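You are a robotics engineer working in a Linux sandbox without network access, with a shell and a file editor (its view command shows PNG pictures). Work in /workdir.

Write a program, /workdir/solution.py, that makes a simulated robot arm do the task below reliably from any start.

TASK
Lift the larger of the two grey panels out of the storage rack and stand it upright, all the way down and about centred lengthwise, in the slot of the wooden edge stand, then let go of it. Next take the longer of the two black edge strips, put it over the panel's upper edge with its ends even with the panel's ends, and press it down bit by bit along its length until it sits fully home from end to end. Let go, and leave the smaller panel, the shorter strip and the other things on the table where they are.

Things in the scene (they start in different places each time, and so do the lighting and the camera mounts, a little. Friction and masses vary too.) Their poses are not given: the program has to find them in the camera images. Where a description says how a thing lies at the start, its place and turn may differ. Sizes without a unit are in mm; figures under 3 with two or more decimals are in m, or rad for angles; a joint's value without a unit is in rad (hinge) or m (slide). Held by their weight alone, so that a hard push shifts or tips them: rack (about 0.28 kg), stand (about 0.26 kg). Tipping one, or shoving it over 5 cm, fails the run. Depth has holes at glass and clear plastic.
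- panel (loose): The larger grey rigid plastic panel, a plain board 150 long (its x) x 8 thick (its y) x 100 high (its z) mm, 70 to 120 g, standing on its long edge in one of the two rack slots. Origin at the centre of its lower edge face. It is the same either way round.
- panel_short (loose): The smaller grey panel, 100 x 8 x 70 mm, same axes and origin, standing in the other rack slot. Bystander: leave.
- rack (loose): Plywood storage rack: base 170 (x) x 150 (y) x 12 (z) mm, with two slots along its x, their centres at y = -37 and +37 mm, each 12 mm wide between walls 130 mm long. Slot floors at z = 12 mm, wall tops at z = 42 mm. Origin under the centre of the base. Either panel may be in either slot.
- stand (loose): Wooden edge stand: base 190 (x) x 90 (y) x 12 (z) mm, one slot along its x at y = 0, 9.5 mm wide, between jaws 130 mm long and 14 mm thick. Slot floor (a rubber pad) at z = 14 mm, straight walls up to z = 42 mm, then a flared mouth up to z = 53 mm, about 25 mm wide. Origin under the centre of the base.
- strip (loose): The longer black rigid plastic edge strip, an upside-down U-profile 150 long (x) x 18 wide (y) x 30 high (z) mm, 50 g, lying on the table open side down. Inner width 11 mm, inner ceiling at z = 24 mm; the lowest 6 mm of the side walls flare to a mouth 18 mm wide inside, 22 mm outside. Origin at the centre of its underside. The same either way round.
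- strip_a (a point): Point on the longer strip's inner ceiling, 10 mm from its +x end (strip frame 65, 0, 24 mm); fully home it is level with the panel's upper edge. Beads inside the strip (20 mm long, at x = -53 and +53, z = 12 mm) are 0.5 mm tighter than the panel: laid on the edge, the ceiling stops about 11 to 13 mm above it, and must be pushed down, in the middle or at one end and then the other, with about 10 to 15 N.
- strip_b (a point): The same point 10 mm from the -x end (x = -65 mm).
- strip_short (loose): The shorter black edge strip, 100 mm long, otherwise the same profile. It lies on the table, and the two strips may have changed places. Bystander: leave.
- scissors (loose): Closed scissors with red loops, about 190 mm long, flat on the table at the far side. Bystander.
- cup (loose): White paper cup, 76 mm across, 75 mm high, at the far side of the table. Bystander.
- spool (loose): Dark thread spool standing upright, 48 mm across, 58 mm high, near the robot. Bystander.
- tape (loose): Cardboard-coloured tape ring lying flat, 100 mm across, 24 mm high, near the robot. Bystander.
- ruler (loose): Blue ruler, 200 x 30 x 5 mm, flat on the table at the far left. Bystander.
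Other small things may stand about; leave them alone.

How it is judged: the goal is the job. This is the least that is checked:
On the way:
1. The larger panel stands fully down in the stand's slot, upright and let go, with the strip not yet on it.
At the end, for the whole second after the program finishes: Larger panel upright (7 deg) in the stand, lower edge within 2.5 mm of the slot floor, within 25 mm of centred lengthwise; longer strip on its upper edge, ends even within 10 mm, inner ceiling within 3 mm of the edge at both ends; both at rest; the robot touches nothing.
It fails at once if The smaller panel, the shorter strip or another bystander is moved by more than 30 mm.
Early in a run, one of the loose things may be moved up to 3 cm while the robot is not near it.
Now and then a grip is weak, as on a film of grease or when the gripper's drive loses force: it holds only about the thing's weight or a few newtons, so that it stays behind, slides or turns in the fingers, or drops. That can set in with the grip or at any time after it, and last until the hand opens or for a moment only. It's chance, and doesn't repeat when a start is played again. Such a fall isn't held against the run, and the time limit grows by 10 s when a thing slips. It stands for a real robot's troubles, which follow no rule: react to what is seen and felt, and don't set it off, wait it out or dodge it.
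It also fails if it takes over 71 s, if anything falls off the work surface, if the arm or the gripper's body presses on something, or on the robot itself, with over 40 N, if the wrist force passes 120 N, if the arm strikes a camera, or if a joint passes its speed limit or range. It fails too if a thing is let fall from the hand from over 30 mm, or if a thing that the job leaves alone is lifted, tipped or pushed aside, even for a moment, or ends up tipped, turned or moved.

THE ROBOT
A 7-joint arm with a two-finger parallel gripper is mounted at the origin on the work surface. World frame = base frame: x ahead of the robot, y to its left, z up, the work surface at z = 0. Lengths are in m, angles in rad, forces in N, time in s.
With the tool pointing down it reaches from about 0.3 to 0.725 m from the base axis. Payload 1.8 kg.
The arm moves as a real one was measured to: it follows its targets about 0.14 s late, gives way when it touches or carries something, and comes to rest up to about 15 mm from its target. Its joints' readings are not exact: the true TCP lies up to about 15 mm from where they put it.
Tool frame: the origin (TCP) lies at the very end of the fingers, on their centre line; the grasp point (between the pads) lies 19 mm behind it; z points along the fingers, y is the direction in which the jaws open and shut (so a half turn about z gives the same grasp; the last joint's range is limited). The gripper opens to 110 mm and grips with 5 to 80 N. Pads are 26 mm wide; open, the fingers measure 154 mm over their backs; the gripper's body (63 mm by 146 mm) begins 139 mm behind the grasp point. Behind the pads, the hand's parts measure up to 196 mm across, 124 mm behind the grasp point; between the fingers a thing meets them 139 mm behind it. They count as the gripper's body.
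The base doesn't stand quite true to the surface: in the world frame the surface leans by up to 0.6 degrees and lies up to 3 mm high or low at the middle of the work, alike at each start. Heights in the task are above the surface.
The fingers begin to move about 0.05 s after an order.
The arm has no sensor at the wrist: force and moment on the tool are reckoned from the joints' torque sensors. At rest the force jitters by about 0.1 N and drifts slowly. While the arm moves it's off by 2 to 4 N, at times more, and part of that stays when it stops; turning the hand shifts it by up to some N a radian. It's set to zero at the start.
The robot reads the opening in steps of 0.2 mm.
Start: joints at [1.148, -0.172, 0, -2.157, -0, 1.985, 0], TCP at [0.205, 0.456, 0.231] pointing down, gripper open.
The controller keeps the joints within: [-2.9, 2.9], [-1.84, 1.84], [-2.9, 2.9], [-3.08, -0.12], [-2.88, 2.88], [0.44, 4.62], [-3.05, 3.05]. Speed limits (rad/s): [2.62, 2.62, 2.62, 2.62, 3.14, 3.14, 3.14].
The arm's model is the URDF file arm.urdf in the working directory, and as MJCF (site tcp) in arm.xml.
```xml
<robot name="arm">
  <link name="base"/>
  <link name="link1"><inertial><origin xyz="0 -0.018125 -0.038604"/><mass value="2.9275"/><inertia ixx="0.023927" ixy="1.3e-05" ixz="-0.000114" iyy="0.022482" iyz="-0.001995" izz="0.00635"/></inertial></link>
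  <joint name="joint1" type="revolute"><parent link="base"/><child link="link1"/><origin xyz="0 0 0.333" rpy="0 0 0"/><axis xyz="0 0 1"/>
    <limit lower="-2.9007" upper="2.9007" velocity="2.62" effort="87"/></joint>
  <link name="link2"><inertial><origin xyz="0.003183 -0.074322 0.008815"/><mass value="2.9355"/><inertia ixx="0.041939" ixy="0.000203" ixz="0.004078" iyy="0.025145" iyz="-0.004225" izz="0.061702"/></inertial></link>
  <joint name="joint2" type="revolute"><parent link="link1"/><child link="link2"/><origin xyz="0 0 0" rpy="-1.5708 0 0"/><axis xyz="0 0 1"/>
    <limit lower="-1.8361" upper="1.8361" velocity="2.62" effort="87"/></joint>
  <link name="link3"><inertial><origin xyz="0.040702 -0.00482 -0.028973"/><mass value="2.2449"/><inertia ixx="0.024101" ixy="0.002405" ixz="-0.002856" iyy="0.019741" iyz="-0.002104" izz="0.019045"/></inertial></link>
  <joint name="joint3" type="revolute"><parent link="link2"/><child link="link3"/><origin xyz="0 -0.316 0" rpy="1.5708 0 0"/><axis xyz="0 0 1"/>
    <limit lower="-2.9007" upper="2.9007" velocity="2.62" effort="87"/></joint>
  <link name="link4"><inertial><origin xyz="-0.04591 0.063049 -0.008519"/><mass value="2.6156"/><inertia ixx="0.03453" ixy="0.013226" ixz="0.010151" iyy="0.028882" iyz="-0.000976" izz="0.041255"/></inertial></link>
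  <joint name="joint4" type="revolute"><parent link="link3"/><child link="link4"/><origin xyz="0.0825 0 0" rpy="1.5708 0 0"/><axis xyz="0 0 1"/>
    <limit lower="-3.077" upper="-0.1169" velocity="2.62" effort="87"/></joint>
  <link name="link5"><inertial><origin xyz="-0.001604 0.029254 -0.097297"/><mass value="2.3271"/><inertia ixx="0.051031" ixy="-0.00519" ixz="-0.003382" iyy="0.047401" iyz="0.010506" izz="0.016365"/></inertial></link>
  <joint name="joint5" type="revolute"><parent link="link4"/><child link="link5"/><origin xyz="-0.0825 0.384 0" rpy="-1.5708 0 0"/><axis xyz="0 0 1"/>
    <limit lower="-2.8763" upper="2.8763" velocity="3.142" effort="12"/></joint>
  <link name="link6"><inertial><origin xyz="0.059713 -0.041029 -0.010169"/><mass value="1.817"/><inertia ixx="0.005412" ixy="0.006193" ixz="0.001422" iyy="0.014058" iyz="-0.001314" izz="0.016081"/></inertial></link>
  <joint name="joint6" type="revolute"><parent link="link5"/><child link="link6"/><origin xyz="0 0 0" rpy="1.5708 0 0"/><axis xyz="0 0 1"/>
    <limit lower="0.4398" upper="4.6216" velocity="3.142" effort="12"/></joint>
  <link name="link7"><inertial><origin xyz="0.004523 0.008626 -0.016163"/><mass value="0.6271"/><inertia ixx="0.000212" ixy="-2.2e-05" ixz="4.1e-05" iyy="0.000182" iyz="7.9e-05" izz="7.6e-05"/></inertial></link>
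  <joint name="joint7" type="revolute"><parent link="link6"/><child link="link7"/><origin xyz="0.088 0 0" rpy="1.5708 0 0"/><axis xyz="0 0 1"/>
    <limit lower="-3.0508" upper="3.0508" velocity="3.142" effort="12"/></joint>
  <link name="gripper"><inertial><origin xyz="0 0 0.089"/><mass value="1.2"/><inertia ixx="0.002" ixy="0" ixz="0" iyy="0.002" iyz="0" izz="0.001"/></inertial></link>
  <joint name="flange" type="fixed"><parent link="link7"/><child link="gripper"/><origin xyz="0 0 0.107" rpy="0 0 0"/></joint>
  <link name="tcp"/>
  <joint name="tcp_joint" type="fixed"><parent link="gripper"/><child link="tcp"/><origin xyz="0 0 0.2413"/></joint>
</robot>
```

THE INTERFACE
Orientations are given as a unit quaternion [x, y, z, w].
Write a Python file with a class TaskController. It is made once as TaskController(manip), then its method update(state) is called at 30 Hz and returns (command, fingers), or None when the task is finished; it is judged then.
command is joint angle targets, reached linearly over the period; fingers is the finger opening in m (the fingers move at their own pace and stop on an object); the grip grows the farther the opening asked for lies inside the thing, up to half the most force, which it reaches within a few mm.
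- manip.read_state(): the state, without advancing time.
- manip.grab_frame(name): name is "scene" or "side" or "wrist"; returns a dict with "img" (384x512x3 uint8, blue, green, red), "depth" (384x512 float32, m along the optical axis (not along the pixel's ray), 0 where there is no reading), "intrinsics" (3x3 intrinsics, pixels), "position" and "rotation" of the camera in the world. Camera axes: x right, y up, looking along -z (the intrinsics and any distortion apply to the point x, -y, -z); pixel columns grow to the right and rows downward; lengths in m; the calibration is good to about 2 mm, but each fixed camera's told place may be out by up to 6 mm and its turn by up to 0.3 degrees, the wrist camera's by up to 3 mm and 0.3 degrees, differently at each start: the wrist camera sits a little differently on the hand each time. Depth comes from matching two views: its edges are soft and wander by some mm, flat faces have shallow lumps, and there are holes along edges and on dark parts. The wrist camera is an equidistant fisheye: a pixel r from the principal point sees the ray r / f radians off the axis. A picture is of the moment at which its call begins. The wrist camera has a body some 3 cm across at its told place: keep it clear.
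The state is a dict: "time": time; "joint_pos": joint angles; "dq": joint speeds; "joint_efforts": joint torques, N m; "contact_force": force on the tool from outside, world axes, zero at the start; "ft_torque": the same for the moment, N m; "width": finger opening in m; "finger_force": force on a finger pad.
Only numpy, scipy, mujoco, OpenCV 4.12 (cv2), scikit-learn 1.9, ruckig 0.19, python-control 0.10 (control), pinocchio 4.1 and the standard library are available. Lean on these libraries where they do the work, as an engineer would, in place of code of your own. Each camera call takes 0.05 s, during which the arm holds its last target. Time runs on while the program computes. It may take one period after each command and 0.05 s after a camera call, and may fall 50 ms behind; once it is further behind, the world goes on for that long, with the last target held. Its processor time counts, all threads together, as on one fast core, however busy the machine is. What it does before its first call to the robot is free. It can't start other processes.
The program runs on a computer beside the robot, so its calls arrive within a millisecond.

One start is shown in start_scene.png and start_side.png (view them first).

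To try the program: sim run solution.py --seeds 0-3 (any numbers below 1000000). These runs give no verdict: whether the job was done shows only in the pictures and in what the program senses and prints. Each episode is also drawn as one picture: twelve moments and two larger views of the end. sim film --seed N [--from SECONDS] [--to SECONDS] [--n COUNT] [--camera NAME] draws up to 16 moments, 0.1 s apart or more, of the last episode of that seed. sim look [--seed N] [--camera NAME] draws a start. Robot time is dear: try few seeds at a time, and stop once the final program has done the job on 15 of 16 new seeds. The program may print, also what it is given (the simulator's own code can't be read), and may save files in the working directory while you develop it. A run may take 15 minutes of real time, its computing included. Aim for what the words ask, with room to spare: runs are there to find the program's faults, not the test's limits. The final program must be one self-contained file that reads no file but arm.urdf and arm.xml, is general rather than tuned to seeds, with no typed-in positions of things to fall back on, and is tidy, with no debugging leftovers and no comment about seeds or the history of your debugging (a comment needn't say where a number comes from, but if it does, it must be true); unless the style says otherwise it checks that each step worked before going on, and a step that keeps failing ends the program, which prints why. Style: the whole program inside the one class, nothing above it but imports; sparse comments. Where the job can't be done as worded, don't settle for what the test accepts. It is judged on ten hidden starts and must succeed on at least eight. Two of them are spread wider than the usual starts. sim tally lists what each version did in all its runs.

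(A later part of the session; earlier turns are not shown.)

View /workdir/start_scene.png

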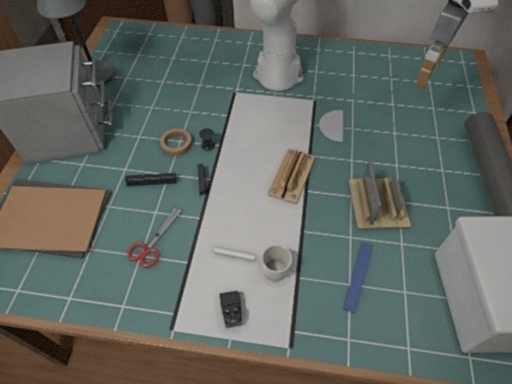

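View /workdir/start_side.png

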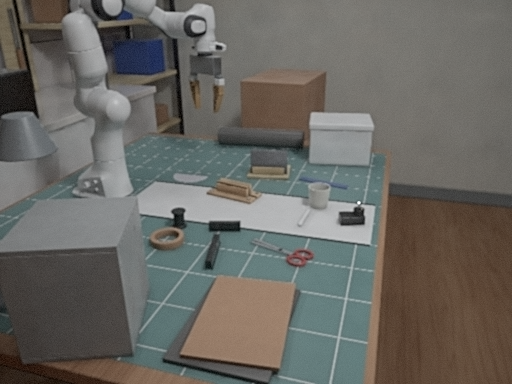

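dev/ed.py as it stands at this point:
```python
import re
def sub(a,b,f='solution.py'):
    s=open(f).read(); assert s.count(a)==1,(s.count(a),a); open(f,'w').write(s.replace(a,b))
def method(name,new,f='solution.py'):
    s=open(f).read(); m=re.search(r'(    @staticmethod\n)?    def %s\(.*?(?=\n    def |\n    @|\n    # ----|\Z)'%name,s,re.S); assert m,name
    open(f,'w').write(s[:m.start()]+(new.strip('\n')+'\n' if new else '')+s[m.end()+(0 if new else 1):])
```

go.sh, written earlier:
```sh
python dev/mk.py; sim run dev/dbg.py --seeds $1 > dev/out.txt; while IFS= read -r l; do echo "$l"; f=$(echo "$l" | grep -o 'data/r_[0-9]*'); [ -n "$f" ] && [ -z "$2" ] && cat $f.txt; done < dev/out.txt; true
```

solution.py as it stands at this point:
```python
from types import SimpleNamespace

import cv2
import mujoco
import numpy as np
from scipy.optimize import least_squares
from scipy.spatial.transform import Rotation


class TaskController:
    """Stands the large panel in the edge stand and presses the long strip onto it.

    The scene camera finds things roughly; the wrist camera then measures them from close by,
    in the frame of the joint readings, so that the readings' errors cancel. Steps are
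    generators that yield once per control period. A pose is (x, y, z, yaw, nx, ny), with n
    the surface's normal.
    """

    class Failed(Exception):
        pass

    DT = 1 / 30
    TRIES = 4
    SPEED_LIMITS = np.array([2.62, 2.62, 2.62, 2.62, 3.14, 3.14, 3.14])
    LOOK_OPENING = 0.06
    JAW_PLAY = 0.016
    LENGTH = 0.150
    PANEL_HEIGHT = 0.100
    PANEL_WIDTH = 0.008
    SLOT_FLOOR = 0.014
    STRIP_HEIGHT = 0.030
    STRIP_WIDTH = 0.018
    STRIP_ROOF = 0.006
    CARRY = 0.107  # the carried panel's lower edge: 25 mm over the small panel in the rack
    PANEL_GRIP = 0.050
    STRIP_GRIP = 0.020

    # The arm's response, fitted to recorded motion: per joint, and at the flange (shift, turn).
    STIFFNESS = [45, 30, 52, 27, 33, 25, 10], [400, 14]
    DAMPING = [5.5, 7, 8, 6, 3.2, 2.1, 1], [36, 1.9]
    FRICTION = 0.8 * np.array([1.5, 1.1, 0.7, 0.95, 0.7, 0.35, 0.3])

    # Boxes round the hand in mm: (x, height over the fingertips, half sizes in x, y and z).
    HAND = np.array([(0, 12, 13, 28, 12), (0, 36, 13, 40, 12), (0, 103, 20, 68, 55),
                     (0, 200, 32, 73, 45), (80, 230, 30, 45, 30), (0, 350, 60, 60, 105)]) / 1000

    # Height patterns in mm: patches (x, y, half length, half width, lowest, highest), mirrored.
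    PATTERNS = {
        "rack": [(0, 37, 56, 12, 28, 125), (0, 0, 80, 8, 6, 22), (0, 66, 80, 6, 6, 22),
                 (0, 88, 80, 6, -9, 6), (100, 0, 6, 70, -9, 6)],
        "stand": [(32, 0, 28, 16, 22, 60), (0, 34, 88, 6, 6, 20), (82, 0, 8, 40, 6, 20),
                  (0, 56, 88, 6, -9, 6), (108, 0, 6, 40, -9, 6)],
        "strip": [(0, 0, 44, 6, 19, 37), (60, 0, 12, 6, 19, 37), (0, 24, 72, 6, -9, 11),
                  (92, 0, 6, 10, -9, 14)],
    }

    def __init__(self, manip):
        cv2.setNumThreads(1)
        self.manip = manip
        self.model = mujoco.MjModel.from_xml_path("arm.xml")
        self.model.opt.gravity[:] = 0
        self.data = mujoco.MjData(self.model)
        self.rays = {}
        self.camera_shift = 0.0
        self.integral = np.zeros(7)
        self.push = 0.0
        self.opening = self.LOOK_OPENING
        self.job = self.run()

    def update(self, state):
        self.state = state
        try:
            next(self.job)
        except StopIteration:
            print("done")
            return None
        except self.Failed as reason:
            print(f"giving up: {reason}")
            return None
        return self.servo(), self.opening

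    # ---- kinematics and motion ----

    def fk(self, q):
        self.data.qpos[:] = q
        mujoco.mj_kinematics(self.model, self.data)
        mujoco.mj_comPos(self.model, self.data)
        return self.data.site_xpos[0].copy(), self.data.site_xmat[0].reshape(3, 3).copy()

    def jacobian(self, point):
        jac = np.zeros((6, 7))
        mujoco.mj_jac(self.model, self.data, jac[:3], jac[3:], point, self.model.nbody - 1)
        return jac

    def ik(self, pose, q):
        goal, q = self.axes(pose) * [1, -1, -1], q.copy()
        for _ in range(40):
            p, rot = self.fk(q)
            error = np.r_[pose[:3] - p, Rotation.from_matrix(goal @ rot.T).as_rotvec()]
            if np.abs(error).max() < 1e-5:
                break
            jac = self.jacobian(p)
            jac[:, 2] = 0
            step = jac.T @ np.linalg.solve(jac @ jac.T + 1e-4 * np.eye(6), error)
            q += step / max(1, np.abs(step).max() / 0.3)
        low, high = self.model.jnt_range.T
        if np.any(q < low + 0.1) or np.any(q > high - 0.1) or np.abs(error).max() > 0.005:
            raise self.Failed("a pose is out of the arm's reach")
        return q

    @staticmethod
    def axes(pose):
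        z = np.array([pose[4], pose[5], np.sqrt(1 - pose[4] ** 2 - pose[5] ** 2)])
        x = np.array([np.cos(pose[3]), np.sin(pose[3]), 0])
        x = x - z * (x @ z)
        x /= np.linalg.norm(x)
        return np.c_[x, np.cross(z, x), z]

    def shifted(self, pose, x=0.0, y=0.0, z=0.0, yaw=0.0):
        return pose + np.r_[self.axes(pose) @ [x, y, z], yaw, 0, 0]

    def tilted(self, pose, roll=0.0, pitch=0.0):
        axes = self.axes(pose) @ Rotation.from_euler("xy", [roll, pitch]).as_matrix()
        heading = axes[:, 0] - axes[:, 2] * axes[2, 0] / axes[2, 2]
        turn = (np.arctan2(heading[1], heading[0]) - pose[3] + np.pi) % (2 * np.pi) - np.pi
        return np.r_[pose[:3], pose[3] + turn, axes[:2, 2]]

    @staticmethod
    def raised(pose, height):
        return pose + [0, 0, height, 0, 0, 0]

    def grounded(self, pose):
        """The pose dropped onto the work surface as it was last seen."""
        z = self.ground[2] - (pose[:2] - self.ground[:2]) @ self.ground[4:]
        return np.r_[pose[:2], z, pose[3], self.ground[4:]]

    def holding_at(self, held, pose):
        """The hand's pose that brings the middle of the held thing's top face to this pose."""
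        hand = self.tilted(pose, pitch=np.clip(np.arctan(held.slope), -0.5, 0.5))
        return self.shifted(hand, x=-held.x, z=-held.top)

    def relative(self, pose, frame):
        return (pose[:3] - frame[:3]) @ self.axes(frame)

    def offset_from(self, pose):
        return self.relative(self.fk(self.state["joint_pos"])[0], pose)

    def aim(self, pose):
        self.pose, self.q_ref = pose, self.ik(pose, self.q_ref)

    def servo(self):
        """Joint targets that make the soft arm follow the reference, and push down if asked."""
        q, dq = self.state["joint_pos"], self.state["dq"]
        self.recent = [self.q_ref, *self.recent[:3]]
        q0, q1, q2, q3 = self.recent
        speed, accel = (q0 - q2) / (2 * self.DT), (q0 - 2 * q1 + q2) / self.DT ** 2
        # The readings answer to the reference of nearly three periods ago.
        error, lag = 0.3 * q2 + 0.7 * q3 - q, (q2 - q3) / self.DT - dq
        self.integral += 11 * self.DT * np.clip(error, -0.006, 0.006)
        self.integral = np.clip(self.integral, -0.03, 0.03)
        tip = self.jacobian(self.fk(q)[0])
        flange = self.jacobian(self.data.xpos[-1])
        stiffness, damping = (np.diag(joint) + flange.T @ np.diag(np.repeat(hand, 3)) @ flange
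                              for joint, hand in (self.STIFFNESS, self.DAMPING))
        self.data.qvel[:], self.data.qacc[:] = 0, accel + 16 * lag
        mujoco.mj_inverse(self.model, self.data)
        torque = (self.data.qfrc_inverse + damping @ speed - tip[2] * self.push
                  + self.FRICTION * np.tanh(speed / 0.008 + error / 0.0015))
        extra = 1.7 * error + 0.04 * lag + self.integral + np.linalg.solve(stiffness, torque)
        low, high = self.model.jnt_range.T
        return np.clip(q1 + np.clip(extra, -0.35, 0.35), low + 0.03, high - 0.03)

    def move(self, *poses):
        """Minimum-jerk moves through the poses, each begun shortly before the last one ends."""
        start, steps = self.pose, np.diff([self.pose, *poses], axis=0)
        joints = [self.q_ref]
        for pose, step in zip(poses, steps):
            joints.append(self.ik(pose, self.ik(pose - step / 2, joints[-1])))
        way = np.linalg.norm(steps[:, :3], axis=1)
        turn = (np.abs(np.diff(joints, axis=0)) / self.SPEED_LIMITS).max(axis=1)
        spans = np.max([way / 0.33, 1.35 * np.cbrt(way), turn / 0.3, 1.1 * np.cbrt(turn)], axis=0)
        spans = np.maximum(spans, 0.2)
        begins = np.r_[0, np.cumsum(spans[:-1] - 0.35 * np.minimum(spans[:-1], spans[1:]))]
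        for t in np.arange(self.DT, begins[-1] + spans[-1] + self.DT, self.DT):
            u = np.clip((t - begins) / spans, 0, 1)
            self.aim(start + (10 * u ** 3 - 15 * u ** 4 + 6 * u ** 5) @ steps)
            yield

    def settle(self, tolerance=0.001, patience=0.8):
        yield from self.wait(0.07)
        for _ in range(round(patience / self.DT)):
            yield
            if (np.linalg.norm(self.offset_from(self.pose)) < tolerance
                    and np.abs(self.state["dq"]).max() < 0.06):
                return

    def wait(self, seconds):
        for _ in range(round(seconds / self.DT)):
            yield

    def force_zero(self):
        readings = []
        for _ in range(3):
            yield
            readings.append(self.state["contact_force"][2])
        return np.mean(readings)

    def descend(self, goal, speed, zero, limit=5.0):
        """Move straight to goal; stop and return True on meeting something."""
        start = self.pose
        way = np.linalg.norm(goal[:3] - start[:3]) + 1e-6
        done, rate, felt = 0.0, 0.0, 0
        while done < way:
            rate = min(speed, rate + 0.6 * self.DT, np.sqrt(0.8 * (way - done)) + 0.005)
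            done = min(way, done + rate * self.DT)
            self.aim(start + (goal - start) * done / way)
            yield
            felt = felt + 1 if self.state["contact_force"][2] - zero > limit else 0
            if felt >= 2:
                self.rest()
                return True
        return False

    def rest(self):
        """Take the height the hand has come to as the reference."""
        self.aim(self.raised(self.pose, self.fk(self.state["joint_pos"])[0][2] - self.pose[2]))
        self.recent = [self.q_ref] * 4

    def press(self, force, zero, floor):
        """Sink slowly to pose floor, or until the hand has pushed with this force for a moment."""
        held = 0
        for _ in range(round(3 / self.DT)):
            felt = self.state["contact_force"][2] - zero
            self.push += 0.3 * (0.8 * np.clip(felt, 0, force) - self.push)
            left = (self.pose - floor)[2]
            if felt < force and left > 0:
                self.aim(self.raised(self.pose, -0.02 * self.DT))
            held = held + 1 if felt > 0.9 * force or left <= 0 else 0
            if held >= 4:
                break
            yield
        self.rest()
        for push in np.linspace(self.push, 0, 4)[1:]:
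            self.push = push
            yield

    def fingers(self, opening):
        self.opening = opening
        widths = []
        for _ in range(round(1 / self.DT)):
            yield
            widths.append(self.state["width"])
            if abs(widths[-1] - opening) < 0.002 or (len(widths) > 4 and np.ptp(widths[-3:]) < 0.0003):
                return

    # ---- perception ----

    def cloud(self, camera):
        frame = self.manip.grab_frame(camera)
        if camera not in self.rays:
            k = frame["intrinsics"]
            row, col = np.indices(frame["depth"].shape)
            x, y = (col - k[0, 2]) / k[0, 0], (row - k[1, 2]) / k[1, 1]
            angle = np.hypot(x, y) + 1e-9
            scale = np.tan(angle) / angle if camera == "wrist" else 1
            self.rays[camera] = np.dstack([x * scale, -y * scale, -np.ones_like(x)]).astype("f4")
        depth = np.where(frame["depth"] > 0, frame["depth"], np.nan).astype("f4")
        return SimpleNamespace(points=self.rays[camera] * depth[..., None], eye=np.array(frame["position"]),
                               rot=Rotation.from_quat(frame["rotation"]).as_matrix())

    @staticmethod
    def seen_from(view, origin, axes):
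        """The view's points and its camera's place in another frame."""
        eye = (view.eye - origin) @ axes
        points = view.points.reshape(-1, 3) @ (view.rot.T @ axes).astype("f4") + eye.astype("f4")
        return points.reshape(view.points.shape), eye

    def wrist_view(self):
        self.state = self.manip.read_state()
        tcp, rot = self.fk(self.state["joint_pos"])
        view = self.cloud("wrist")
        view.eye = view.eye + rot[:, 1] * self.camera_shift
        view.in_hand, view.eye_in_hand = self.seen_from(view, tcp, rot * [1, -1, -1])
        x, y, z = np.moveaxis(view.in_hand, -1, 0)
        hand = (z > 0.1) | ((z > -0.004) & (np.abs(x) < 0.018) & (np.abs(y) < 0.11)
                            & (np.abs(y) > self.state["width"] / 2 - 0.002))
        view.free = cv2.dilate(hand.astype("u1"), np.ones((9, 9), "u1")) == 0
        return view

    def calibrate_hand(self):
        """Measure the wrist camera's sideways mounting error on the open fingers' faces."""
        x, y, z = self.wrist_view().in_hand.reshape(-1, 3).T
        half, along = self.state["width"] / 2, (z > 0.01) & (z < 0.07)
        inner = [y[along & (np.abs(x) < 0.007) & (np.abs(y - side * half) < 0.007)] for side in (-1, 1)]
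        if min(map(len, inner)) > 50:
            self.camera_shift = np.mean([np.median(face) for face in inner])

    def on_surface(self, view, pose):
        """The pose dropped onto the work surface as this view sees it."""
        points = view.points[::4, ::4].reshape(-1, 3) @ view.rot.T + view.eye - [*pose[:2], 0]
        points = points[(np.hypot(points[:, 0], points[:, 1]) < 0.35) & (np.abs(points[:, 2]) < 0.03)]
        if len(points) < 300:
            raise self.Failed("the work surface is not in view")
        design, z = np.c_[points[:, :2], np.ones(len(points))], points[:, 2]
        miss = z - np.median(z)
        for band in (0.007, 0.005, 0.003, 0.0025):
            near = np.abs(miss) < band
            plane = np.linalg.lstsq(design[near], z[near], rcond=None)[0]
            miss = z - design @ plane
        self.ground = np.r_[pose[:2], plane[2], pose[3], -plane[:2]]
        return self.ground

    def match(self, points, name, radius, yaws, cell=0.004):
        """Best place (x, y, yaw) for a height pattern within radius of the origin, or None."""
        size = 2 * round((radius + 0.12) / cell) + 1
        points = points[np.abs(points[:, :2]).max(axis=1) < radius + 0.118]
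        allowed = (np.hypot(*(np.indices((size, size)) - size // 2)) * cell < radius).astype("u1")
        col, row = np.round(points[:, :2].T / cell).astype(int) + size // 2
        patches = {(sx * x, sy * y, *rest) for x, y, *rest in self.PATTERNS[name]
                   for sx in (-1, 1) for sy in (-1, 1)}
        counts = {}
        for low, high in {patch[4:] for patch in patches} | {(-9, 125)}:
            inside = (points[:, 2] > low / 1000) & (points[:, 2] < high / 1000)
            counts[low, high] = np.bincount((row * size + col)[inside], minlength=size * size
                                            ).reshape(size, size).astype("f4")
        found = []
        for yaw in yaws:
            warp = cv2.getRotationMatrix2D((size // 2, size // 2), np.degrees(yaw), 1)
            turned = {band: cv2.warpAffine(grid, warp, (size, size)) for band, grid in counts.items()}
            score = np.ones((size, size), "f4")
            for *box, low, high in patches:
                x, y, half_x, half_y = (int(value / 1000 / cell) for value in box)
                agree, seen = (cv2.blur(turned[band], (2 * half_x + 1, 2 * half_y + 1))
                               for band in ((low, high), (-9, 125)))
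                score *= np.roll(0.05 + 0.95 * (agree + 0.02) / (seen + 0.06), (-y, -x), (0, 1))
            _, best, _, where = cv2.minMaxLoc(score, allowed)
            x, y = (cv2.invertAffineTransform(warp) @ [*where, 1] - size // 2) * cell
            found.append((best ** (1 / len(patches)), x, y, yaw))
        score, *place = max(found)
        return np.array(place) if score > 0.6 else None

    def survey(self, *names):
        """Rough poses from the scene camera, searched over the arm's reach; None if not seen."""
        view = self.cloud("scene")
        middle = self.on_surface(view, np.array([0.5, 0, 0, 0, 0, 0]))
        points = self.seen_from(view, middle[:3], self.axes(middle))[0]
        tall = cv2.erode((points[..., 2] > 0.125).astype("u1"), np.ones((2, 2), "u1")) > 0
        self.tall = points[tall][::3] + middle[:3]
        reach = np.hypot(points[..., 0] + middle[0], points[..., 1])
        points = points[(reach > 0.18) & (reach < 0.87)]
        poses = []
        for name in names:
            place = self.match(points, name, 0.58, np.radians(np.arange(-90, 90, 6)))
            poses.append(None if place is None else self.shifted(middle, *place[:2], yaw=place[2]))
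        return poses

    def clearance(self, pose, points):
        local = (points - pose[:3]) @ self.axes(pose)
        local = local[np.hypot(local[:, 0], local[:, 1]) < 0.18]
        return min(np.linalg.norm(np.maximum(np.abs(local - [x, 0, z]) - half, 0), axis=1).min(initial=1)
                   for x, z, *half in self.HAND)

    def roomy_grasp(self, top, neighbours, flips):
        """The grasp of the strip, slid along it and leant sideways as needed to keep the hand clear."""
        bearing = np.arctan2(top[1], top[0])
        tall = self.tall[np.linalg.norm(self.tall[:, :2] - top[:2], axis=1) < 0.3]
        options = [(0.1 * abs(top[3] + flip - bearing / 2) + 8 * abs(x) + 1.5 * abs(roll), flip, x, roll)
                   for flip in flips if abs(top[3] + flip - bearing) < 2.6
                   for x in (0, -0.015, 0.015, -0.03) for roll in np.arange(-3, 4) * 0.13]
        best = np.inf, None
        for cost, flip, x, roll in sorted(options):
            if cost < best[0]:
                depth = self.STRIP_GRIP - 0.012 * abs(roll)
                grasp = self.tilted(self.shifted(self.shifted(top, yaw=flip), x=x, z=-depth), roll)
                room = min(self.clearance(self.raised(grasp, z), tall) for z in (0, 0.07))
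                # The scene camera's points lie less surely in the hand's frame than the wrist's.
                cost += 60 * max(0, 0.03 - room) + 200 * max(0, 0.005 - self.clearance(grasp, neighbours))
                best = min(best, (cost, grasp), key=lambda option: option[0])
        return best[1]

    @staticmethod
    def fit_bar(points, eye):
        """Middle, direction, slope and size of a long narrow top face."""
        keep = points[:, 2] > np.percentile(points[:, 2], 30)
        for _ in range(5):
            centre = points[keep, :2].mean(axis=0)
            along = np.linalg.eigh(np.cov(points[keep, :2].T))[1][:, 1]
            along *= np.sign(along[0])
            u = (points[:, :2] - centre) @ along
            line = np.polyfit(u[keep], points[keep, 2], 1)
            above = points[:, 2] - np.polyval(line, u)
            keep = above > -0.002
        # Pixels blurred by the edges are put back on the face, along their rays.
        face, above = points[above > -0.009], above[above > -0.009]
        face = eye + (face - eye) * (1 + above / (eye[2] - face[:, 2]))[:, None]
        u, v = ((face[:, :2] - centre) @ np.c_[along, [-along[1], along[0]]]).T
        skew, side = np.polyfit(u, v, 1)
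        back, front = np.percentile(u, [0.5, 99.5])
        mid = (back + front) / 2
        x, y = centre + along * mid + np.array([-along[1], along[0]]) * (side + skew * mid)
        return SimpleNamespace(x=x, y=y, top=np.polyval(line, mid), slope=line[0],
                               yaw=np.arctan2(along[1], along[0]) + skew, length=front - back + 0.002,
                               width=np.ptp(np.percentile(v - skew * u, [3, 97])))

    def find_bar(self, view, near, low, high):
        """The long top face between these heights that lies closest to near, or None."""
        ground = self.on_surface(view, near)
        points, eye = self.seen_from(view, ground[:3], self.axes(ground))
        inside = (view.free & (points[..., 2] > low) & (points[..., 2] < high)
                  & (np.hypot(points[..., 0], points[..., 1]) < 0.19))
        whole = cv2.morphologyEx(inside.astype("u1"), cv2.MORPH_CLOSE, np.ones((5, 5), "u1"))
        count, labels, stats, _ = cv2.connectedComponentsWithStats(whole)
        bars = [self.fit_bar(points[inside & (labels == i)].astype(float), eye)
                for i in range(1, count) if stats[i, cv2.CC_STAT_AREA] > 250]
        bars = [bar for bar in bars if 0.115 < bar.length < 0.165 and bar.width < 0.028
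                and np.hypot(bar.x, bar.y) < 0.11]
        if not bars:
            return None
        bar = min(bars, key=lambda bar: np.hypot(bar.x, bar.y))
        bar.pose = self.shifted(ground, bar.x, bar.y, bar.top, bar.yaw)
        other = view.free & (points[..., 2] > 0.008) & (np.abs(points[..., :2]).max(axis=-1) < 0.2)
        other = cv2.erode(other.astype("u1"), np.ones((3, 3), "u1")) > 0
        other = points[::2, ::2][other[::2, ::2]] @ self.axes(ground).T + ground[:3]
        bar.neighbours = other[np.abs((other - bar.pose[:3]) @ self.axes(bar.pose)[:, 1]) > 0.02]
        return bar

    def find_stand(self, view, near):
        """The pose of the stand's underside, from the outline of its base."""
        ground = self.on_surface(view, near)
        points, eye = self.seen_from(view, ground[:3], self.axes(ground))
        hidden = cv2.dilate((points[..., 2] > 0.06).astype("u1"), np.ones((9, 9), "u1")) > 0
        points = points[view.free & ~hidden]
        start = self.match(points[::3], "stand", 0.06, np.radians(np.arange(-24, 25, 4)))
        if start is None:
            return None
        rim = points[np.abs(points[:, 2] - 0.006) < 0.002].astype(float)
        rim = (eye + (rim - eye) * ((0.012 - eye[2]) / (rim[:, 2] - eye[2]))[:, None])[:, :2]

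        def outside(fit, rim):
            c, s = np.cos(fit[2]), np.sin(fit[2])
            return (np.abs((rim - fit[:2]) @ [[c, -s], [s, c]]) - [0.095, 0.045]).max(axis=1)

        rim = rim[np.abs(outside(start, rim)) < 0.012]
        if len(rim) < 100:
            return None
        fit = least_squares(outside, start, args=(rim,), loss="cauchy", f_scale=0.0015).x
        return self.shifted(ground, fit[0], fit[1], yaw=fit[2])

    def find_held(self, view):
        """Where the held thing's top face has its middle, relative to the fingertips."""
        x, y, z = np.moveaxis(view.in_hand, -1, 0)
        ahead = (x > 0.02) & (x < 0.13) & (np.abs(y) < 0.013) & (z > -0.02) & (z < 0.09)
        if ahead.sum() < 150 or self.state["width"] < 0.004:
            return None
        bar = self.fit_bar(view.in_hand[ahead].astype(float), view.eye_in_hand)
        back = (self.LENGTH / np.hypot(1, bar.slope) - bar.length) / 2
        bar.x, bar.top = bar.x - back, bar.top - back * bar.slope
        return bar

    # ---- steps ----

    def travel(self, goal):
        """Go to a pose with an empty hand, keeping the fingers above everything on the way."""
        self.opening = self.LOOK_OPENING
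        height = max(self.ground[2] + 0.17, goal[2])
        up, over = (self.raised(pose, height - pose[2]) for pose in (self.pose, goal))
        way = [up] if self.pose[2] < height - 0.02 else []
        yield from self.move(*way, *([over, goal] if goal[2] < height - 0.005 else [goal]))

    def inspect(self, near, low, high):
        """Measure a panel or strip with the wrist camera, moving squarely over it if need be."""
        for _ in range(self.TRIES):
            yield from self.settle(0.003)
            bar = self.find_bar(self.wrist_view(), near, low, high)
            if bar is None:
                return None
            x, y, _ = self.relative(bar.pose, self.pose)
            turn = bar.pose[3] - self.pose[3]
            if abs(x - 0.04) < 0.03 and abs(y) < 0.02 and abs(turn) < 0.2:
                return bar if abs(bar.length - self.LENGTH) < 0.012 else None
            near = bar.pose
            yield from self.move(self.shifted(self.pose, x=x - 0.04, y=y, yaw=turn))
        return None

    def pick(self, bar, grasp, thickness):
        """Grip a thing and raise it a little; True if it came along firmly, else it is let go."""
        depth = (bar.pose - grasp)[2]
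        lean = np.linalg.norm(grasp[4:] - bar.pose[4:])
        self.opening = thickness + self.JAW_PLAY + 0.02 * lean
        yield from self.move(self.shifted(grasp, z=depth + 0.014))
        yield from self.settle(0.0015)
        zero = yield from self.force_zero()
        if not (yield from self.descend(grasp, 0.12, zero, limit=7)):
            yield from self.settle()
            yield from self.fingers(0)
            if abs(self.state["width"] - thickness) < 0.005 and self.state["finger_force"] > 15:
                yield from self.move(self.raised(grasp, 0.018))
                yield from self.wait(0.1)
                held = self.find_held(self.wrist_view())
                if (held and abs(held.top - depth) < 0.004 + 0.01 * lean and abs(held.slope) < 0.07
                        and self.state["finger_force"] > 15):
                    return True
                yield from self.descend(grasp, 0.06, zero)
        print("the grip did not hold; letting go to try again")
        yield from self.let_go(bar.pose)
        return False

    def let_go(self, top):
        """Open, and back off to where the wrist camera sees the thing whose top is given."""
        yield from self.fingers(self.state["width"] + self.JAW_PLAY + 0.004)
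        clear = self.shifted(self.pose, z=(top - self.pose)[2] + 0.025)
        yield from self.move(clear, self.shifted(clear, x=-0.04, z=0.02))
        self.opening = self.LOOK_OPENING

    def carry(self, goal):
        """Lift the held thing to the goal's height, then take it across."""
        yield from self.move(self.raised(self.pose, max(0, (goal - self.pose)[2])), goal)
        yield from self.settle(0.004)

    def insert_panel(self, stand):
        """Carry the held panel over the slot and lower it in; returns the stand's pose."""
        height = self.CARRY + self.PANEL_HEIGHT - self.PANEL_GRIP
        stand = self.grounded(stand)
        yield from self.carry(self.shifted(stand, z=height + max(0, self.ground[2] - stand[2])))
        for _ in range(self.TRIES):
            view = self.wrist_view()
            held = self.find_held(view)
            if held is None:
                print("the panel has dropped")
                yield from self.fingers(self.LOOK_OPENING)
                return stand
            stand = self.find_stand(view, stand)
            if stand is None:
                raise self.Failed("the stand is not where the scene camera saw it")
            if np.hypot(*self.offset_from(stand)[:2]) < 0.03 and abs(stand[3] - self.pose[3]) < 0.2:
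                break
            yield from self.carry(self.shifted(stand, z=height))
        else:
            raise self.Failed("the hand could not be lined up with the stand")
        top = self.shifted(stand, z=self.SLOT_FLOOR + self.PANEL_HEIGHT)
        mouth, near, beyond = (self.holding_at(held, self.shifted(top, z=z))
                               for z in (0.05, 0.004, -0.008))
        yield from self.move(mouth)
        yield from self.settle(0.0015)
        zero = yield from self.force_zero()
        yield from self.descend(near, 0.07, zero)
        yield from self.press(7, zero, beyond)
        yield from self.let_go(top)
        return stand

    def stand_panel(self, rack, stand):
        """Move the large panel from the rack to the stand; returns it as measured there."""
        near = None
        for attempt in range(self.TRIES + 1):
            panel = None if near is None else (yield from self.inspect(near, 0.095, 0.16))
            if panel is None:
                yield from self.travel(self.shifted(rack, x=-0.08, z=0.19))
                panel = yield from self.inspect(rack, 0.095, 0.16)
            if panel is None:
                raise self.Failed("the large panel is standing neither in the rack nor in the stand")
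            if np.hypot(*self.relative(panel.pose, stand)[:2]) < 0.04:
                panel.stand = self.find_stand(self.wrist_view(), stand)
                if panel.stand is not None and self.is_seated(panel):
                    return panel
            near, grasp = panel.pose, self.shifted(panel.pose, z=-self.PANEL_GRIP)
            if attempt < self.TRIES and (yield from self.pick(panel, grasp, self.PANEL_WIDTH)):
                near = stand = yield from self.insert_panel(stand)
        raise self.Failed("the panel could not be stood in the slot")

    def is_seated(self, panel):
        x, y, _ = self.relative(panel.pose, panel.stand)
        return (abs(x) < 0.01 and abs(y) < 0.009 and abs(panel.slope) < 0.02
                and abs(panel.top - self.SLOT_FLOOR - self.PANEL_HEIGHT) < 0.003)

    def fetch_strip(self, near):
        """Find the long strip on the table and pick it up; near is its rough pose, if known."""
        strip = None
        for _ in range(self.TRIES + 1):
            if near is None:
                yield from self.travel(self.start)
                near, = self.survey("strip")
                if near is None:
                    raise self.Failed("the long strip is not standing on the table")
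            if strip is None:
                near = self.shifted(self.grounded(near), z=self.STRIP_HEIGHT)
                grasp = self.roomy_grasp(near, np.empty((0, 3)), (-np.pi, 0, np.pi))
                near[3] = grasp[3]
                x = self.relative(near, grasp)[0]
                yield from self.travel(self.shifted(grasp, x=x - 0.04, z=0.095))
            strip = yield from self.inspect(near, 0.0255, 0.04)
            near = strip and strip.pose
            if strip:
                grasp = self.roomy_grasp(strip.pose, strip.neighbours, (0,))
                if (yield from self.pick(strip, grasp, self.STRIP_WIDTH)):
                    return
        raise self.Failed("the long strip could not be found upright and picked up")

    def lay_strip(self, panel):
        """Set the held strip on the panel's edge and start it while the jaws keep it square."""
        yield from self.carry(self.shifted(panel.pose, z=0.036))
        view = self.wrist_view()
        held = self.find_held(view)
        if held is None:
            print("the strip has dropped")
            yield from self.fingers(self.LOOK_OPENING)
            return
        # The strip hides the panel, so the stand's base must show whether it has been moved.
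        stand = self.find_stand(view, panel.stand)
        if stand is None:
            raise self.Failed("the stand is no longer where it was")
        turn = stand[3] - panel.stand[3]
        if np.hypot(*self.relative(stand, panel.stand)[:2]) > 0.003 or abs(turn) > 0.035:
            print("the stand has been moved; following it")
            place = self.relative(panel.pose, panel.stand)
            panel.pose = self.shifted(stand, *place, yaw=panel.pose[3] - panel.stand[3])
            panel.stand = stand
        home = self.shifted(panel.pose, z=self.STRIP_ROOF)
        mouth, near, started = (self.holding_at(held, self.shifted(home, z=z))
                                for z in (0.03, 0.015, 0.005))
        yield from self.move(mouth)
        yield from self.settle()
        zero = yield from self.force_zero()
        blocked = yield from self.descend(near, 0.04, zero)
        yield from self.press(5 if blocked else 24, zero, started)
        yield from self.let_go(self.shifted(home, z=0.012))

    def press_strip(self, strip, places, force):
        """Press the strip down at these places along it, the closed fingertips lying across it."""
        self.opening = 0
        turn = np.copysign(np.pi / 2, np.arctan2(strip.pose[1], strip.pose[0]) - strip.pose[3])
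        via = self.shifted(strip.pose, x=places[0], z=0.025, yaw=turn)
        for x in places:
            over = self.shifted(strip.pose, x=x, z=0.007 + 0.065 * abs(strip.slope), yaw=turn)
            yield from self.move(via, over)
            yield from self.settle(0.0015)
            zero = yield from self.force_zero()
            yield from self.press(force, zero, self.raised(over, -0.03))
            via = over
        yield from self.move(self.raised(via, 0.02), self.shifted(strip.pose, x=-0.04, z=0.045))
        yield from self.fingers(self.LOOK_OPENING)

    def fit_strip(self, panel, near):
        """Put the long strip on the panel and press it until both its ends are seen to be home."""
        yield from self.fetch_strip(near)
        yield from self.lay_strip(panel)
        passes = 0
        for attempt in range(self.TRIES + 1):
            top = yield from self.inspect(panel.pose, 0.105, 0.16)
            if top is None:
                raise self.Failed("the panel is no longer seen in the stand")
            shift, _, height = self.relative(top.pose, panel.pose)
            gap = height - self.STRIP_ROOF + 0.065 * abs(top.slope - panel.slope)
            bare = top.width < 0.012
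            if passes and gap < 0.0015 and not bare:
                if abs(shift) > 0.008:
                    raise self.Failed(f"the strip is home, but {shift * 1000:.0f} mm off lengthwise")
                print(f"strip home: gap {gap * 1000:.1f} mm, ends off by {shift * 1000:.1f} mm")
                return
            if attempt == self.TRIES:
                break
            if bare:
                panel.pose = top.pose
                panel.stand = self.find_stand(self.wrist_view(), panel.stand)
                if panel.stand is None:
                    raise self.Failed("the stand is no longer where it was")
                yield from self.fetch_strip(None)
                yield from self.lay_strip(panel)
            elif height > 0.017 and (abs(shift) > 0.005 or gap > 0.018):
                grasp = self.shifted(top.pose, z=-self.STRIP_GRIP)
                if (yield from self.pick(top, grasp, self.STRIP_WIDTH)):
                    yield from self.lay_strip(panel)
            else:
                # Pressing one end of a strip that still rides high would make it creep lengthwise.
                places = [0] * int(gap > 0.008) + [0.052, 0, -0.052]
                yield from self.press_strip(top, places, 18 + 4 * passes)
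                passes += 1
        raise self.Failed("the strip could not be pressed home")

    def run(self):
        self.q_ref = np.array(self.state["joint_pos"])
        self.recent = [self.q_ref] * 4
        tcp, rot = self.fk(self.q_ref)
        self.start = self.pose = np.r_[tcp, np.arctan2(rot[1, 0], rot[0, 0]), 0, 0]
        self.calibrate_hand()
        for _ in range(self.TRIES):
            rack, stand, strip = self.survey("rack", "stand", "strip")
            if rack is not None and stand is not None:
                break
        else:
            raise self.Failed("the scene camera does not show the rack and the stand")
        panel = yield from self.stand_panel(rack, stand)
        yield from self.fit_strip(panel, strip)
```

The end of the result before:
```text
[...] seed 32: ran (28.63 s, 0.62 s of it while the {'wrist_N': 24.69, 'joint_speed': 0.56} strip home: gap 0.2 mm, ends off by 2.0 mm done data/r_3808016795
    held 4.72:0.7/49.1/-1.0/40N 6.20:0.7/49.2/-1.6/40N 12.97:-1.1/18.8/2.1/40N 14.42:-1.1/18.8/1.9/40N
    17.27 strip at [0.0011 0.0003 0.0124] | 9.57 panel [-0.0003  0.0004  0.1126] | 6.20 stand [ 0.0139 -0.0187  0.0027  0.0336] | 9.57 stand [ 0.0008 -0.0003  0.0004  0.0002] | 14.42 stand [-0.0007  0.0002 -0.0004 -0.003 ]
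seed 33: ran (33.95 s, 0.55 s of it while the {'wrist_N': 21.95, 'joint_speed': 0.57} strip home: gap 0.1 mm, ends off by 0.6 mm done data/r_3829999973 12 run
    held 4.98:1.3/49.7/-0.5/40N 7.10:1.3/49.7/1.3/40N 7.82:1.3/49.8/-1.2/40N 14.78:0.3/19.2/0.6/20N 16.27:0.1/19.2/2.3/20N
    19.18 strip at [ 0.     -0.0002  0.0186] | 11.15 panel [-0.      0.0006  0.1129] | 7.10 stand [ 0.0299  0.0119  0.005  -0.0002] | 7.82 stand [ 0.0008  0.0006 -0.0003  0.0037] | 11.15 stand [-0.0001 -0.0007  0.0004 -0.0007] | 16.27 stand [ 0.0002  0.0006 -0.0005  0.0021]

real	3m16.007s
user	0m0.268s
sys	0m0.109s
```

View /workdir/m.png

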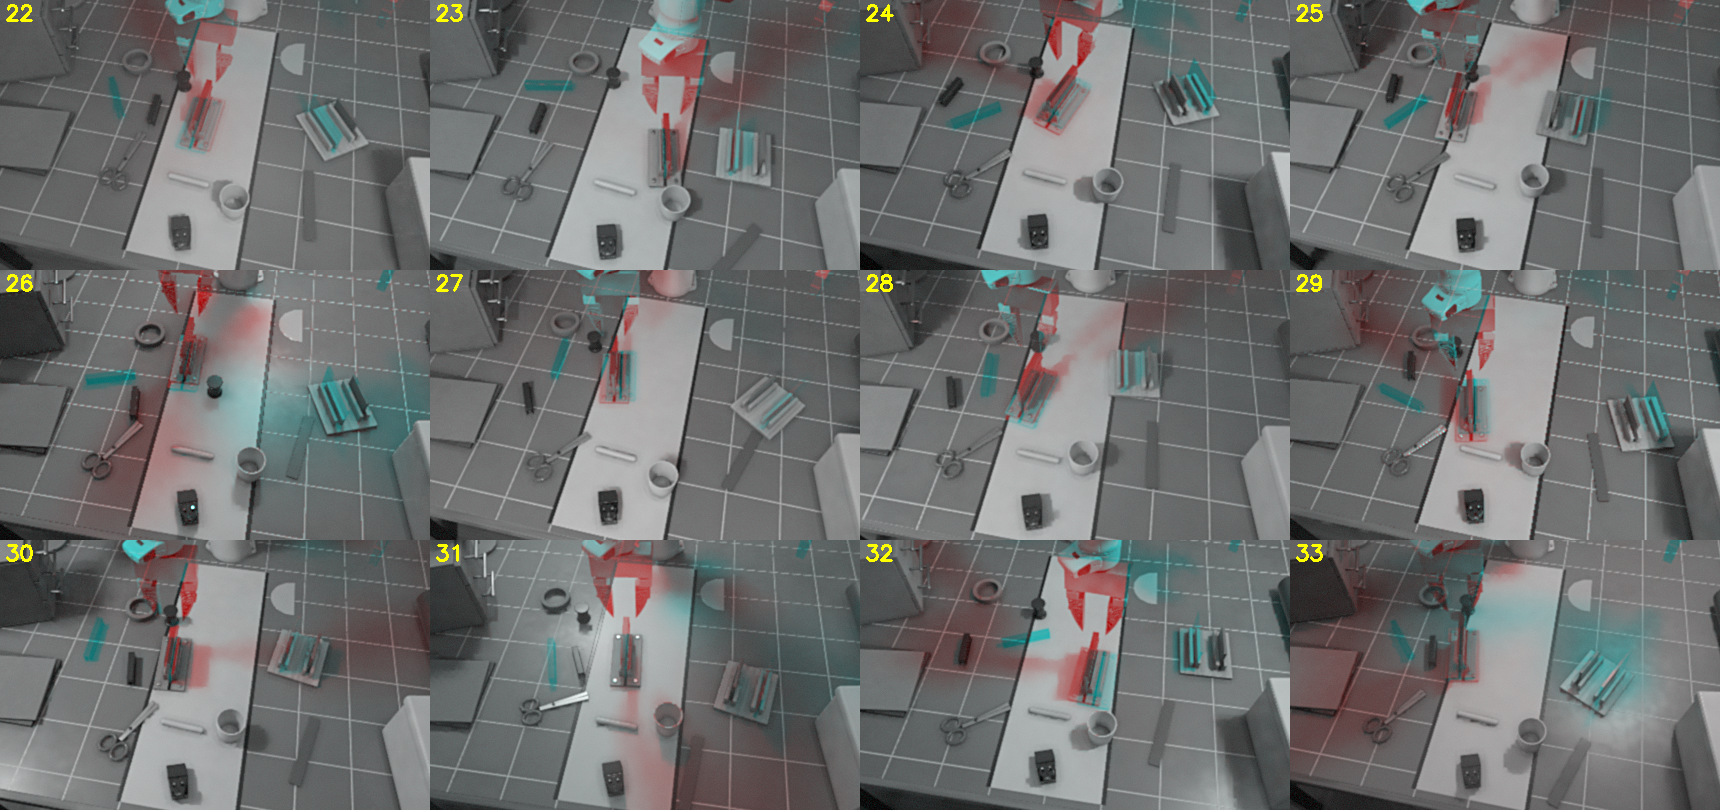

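```bash
cd /workdir; python - <<'E'
import sys; sys.path.insert(0,'dev')
from ed import *
sub("abs(held.top - depth) < 0.004 + 0.01 * lean","abs(held.top - depth) < 0.003 + 0.01 * lean")
E
cat > dev/inject.py <<'E'

_B2=TaskController
class TaskController(_B2):
    n=0; lays=0
    def carry(s,goal):
        s.n+=1
        if s.n==1 or (s.lays==1 and s.state['width']>.012):
            yield from s.fingers(s.state['width']+.004); yield from s.wait(.3); yield from s.move(s.raised(s.pose,.05)); s.opening=0
        yield from super().carry(goal)
    def lay_strip(s,p):
        s.lays+=1
        if s.lays==2:
            d=np.array([.015,-.02,0,0,0,0]); p.pose=p.pose+d; p.stand=p.stand+d
        yield from super().lay_strip(p)
    def find_held(s,v):
        h=super().find_held(v)
        if h and s.lays==2: h.x+=.009
        return h
    def press(s,f,z,fl):
        yield from super().press(4 if s.lays==2 else f,z,fl)
E
INJ=dev/inject.py bash dev/go.sh 34
```

```text
seed 34: ran (53.73 s, 0.79 s of it while the program computed)
  peaks (forces smoothed over 0.04 s; joint_speed as a share of its limit): {'wrist_N': 25.06, 'joint_speed': 0.62}
  printed:
    the panel has dropped
    the strip has dropped
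    the stand has been moved; following it
    strip home: gap 0.8 mm, ends off by 2.2 mm
    done
    data/r_3949757560
1.83 bar x=8.1 y=-27.4 top=111.0 slope=0.5 yaw=51.5 length=147.0 width=8.0
2.52 bar x=1.9 y=0.5 top=111.0 slope=-2.4 yaw=-8.3 length=148.1 width=7.4
4.83 held x=0.2 y=0.4 top=49.7 slope=-7.9 yaw=-0.6 length=55.6 width=7.4 0.006 40.0024
7.32 held None 0.0004 0.
7.77 bar None
9.58 bar x=15.7 y=-25.6 top=111.1 slope=-0.8 yaw=40.4 length=147.8 width=8.0
10.27 bar x=2.3 y=0.4 top=111.1 slope=-0.9 yaw=-1.0 length=148.3 width=7.4
12.58 held x=0.6 y=0.6 top=49.4 slope=-3.4 yaw=4.3 length=56.1 width=7.3 0.006 39.9999
14.30 held x=0.7 y=0.8 top=49.4 slope=-2.9 yaw=3.5 length=56.3 width=7.3 0.006 39.9998
14.30 stand [ 0.0027  0.0184  0.0011 -0.0205]
16.38 press 7. 12.008 [0.0001 0.0001 0.0068]
17.58 bar x=0.0 y=-0.4 top=112.8 slope=-0.6 yaw=-1.3 length=148.2 width=7.2
17.63 stand [-0.      0.0002  0.0006  0.0031]
17.63 panel [ 0.0001 -0.0006  0.1128]
17.63 grasp [ 0.    0.   -0.02] [0. 0. 0.] 1. 1.
19.55 bar x=-8.2 y=7.9 top=29.5 slope=1.2 yaw=2.1 length=149.1 width=15.4
19.55 grasp [-0.    0.   -0.02] [0. 0. 0.] 1. 0.0371
21.60 held x=-0.4 y=0.1 top=19.6 slope=-0.7 yaw=1.0 length=55.4 width=16.5 0.0159 40.
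24.38 held None 0.0004 0.
24.83 bar x=2.7 y=-0.1 top=112.9 slope=-0.2 yaw=2.6 length=148.3 width=6.7
25.45 bar x=1.9 y=-1.0 top=112.9 slope=-0.0 yaw=-2.8 length=147.8 width=6.9
25.50 stand [-0.0002  0.0001 -0.0001 -0.0002]
27.55 grasp [-0.   -0.   -0.02] [0. 0. 0.] 1. 1.
30.59 bar x=-4.4 y=12.9 top=29.5 slope=1.8 yaw=-0.3 length=148.6 width=15.3
30.59 grasp [-0.   -0.   -0.02] [0. 0. 0.] 1. 0.0388
32.64 held x=0.2 y=0.2 top=19.6 slope=-3.8 yaw=1.1 length=55.9 width=16.4 0.0159 39.9999
34.62 held x=0.2 y=0.6 top=19.5 slope=-0.8 yaw=5.0 length=56.0 width=15.9 0.0159 40.
34.62 stand [-0.009   0.0226 -0.0004  0.0021]
36.14 press 4. 7.7117 [-0.0001 -0.0001  0.0075]
37.24 bar x=-6.9 y=-1.0 top=131.3 slope=-0.1 yaw=3.8 length=149.0 width=16.3
39.23 held x=-0.5 y=0.4 top=19.5 slope=-3.8 yaw=-8.5 length=55.3 width=16.1 0.0159 39.9999
39.94 held x=-0.4 y=0.3 top=19.6 slope=-3.8 yaw=-7.3 length=55.4 width=15.9 0.0159 39.9999
39.94 stand [ 0.001   0.0013  0.0003 -0.0037]
41.66 press 24. 17.1619 [-0.0001 -0.0001 -0.001 ]
42.79 bar x=2.4 y=-0.5 top=122.6 slope=7.4 yaw=1.4 length=148.7 width=15.8
42.79 strip at [0.0002 0.0001 0.0104]
46.04 press 18. 23.7022 [0.0004 0.0012 0.0176]
48.01 press 18. 25.952 [0.0005 0.     0.0179]
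49.91 press 18. 23.7693 [0.0003 0.0002 0.0185]
52.27 bar x=4.5 y=-0.1 top=119.0 slope=-0.7 yaw=2.5 length=148.4 width=16.2
seed 34 drawn, picture: /workdir/pics/film_56_34.png
1 run
```

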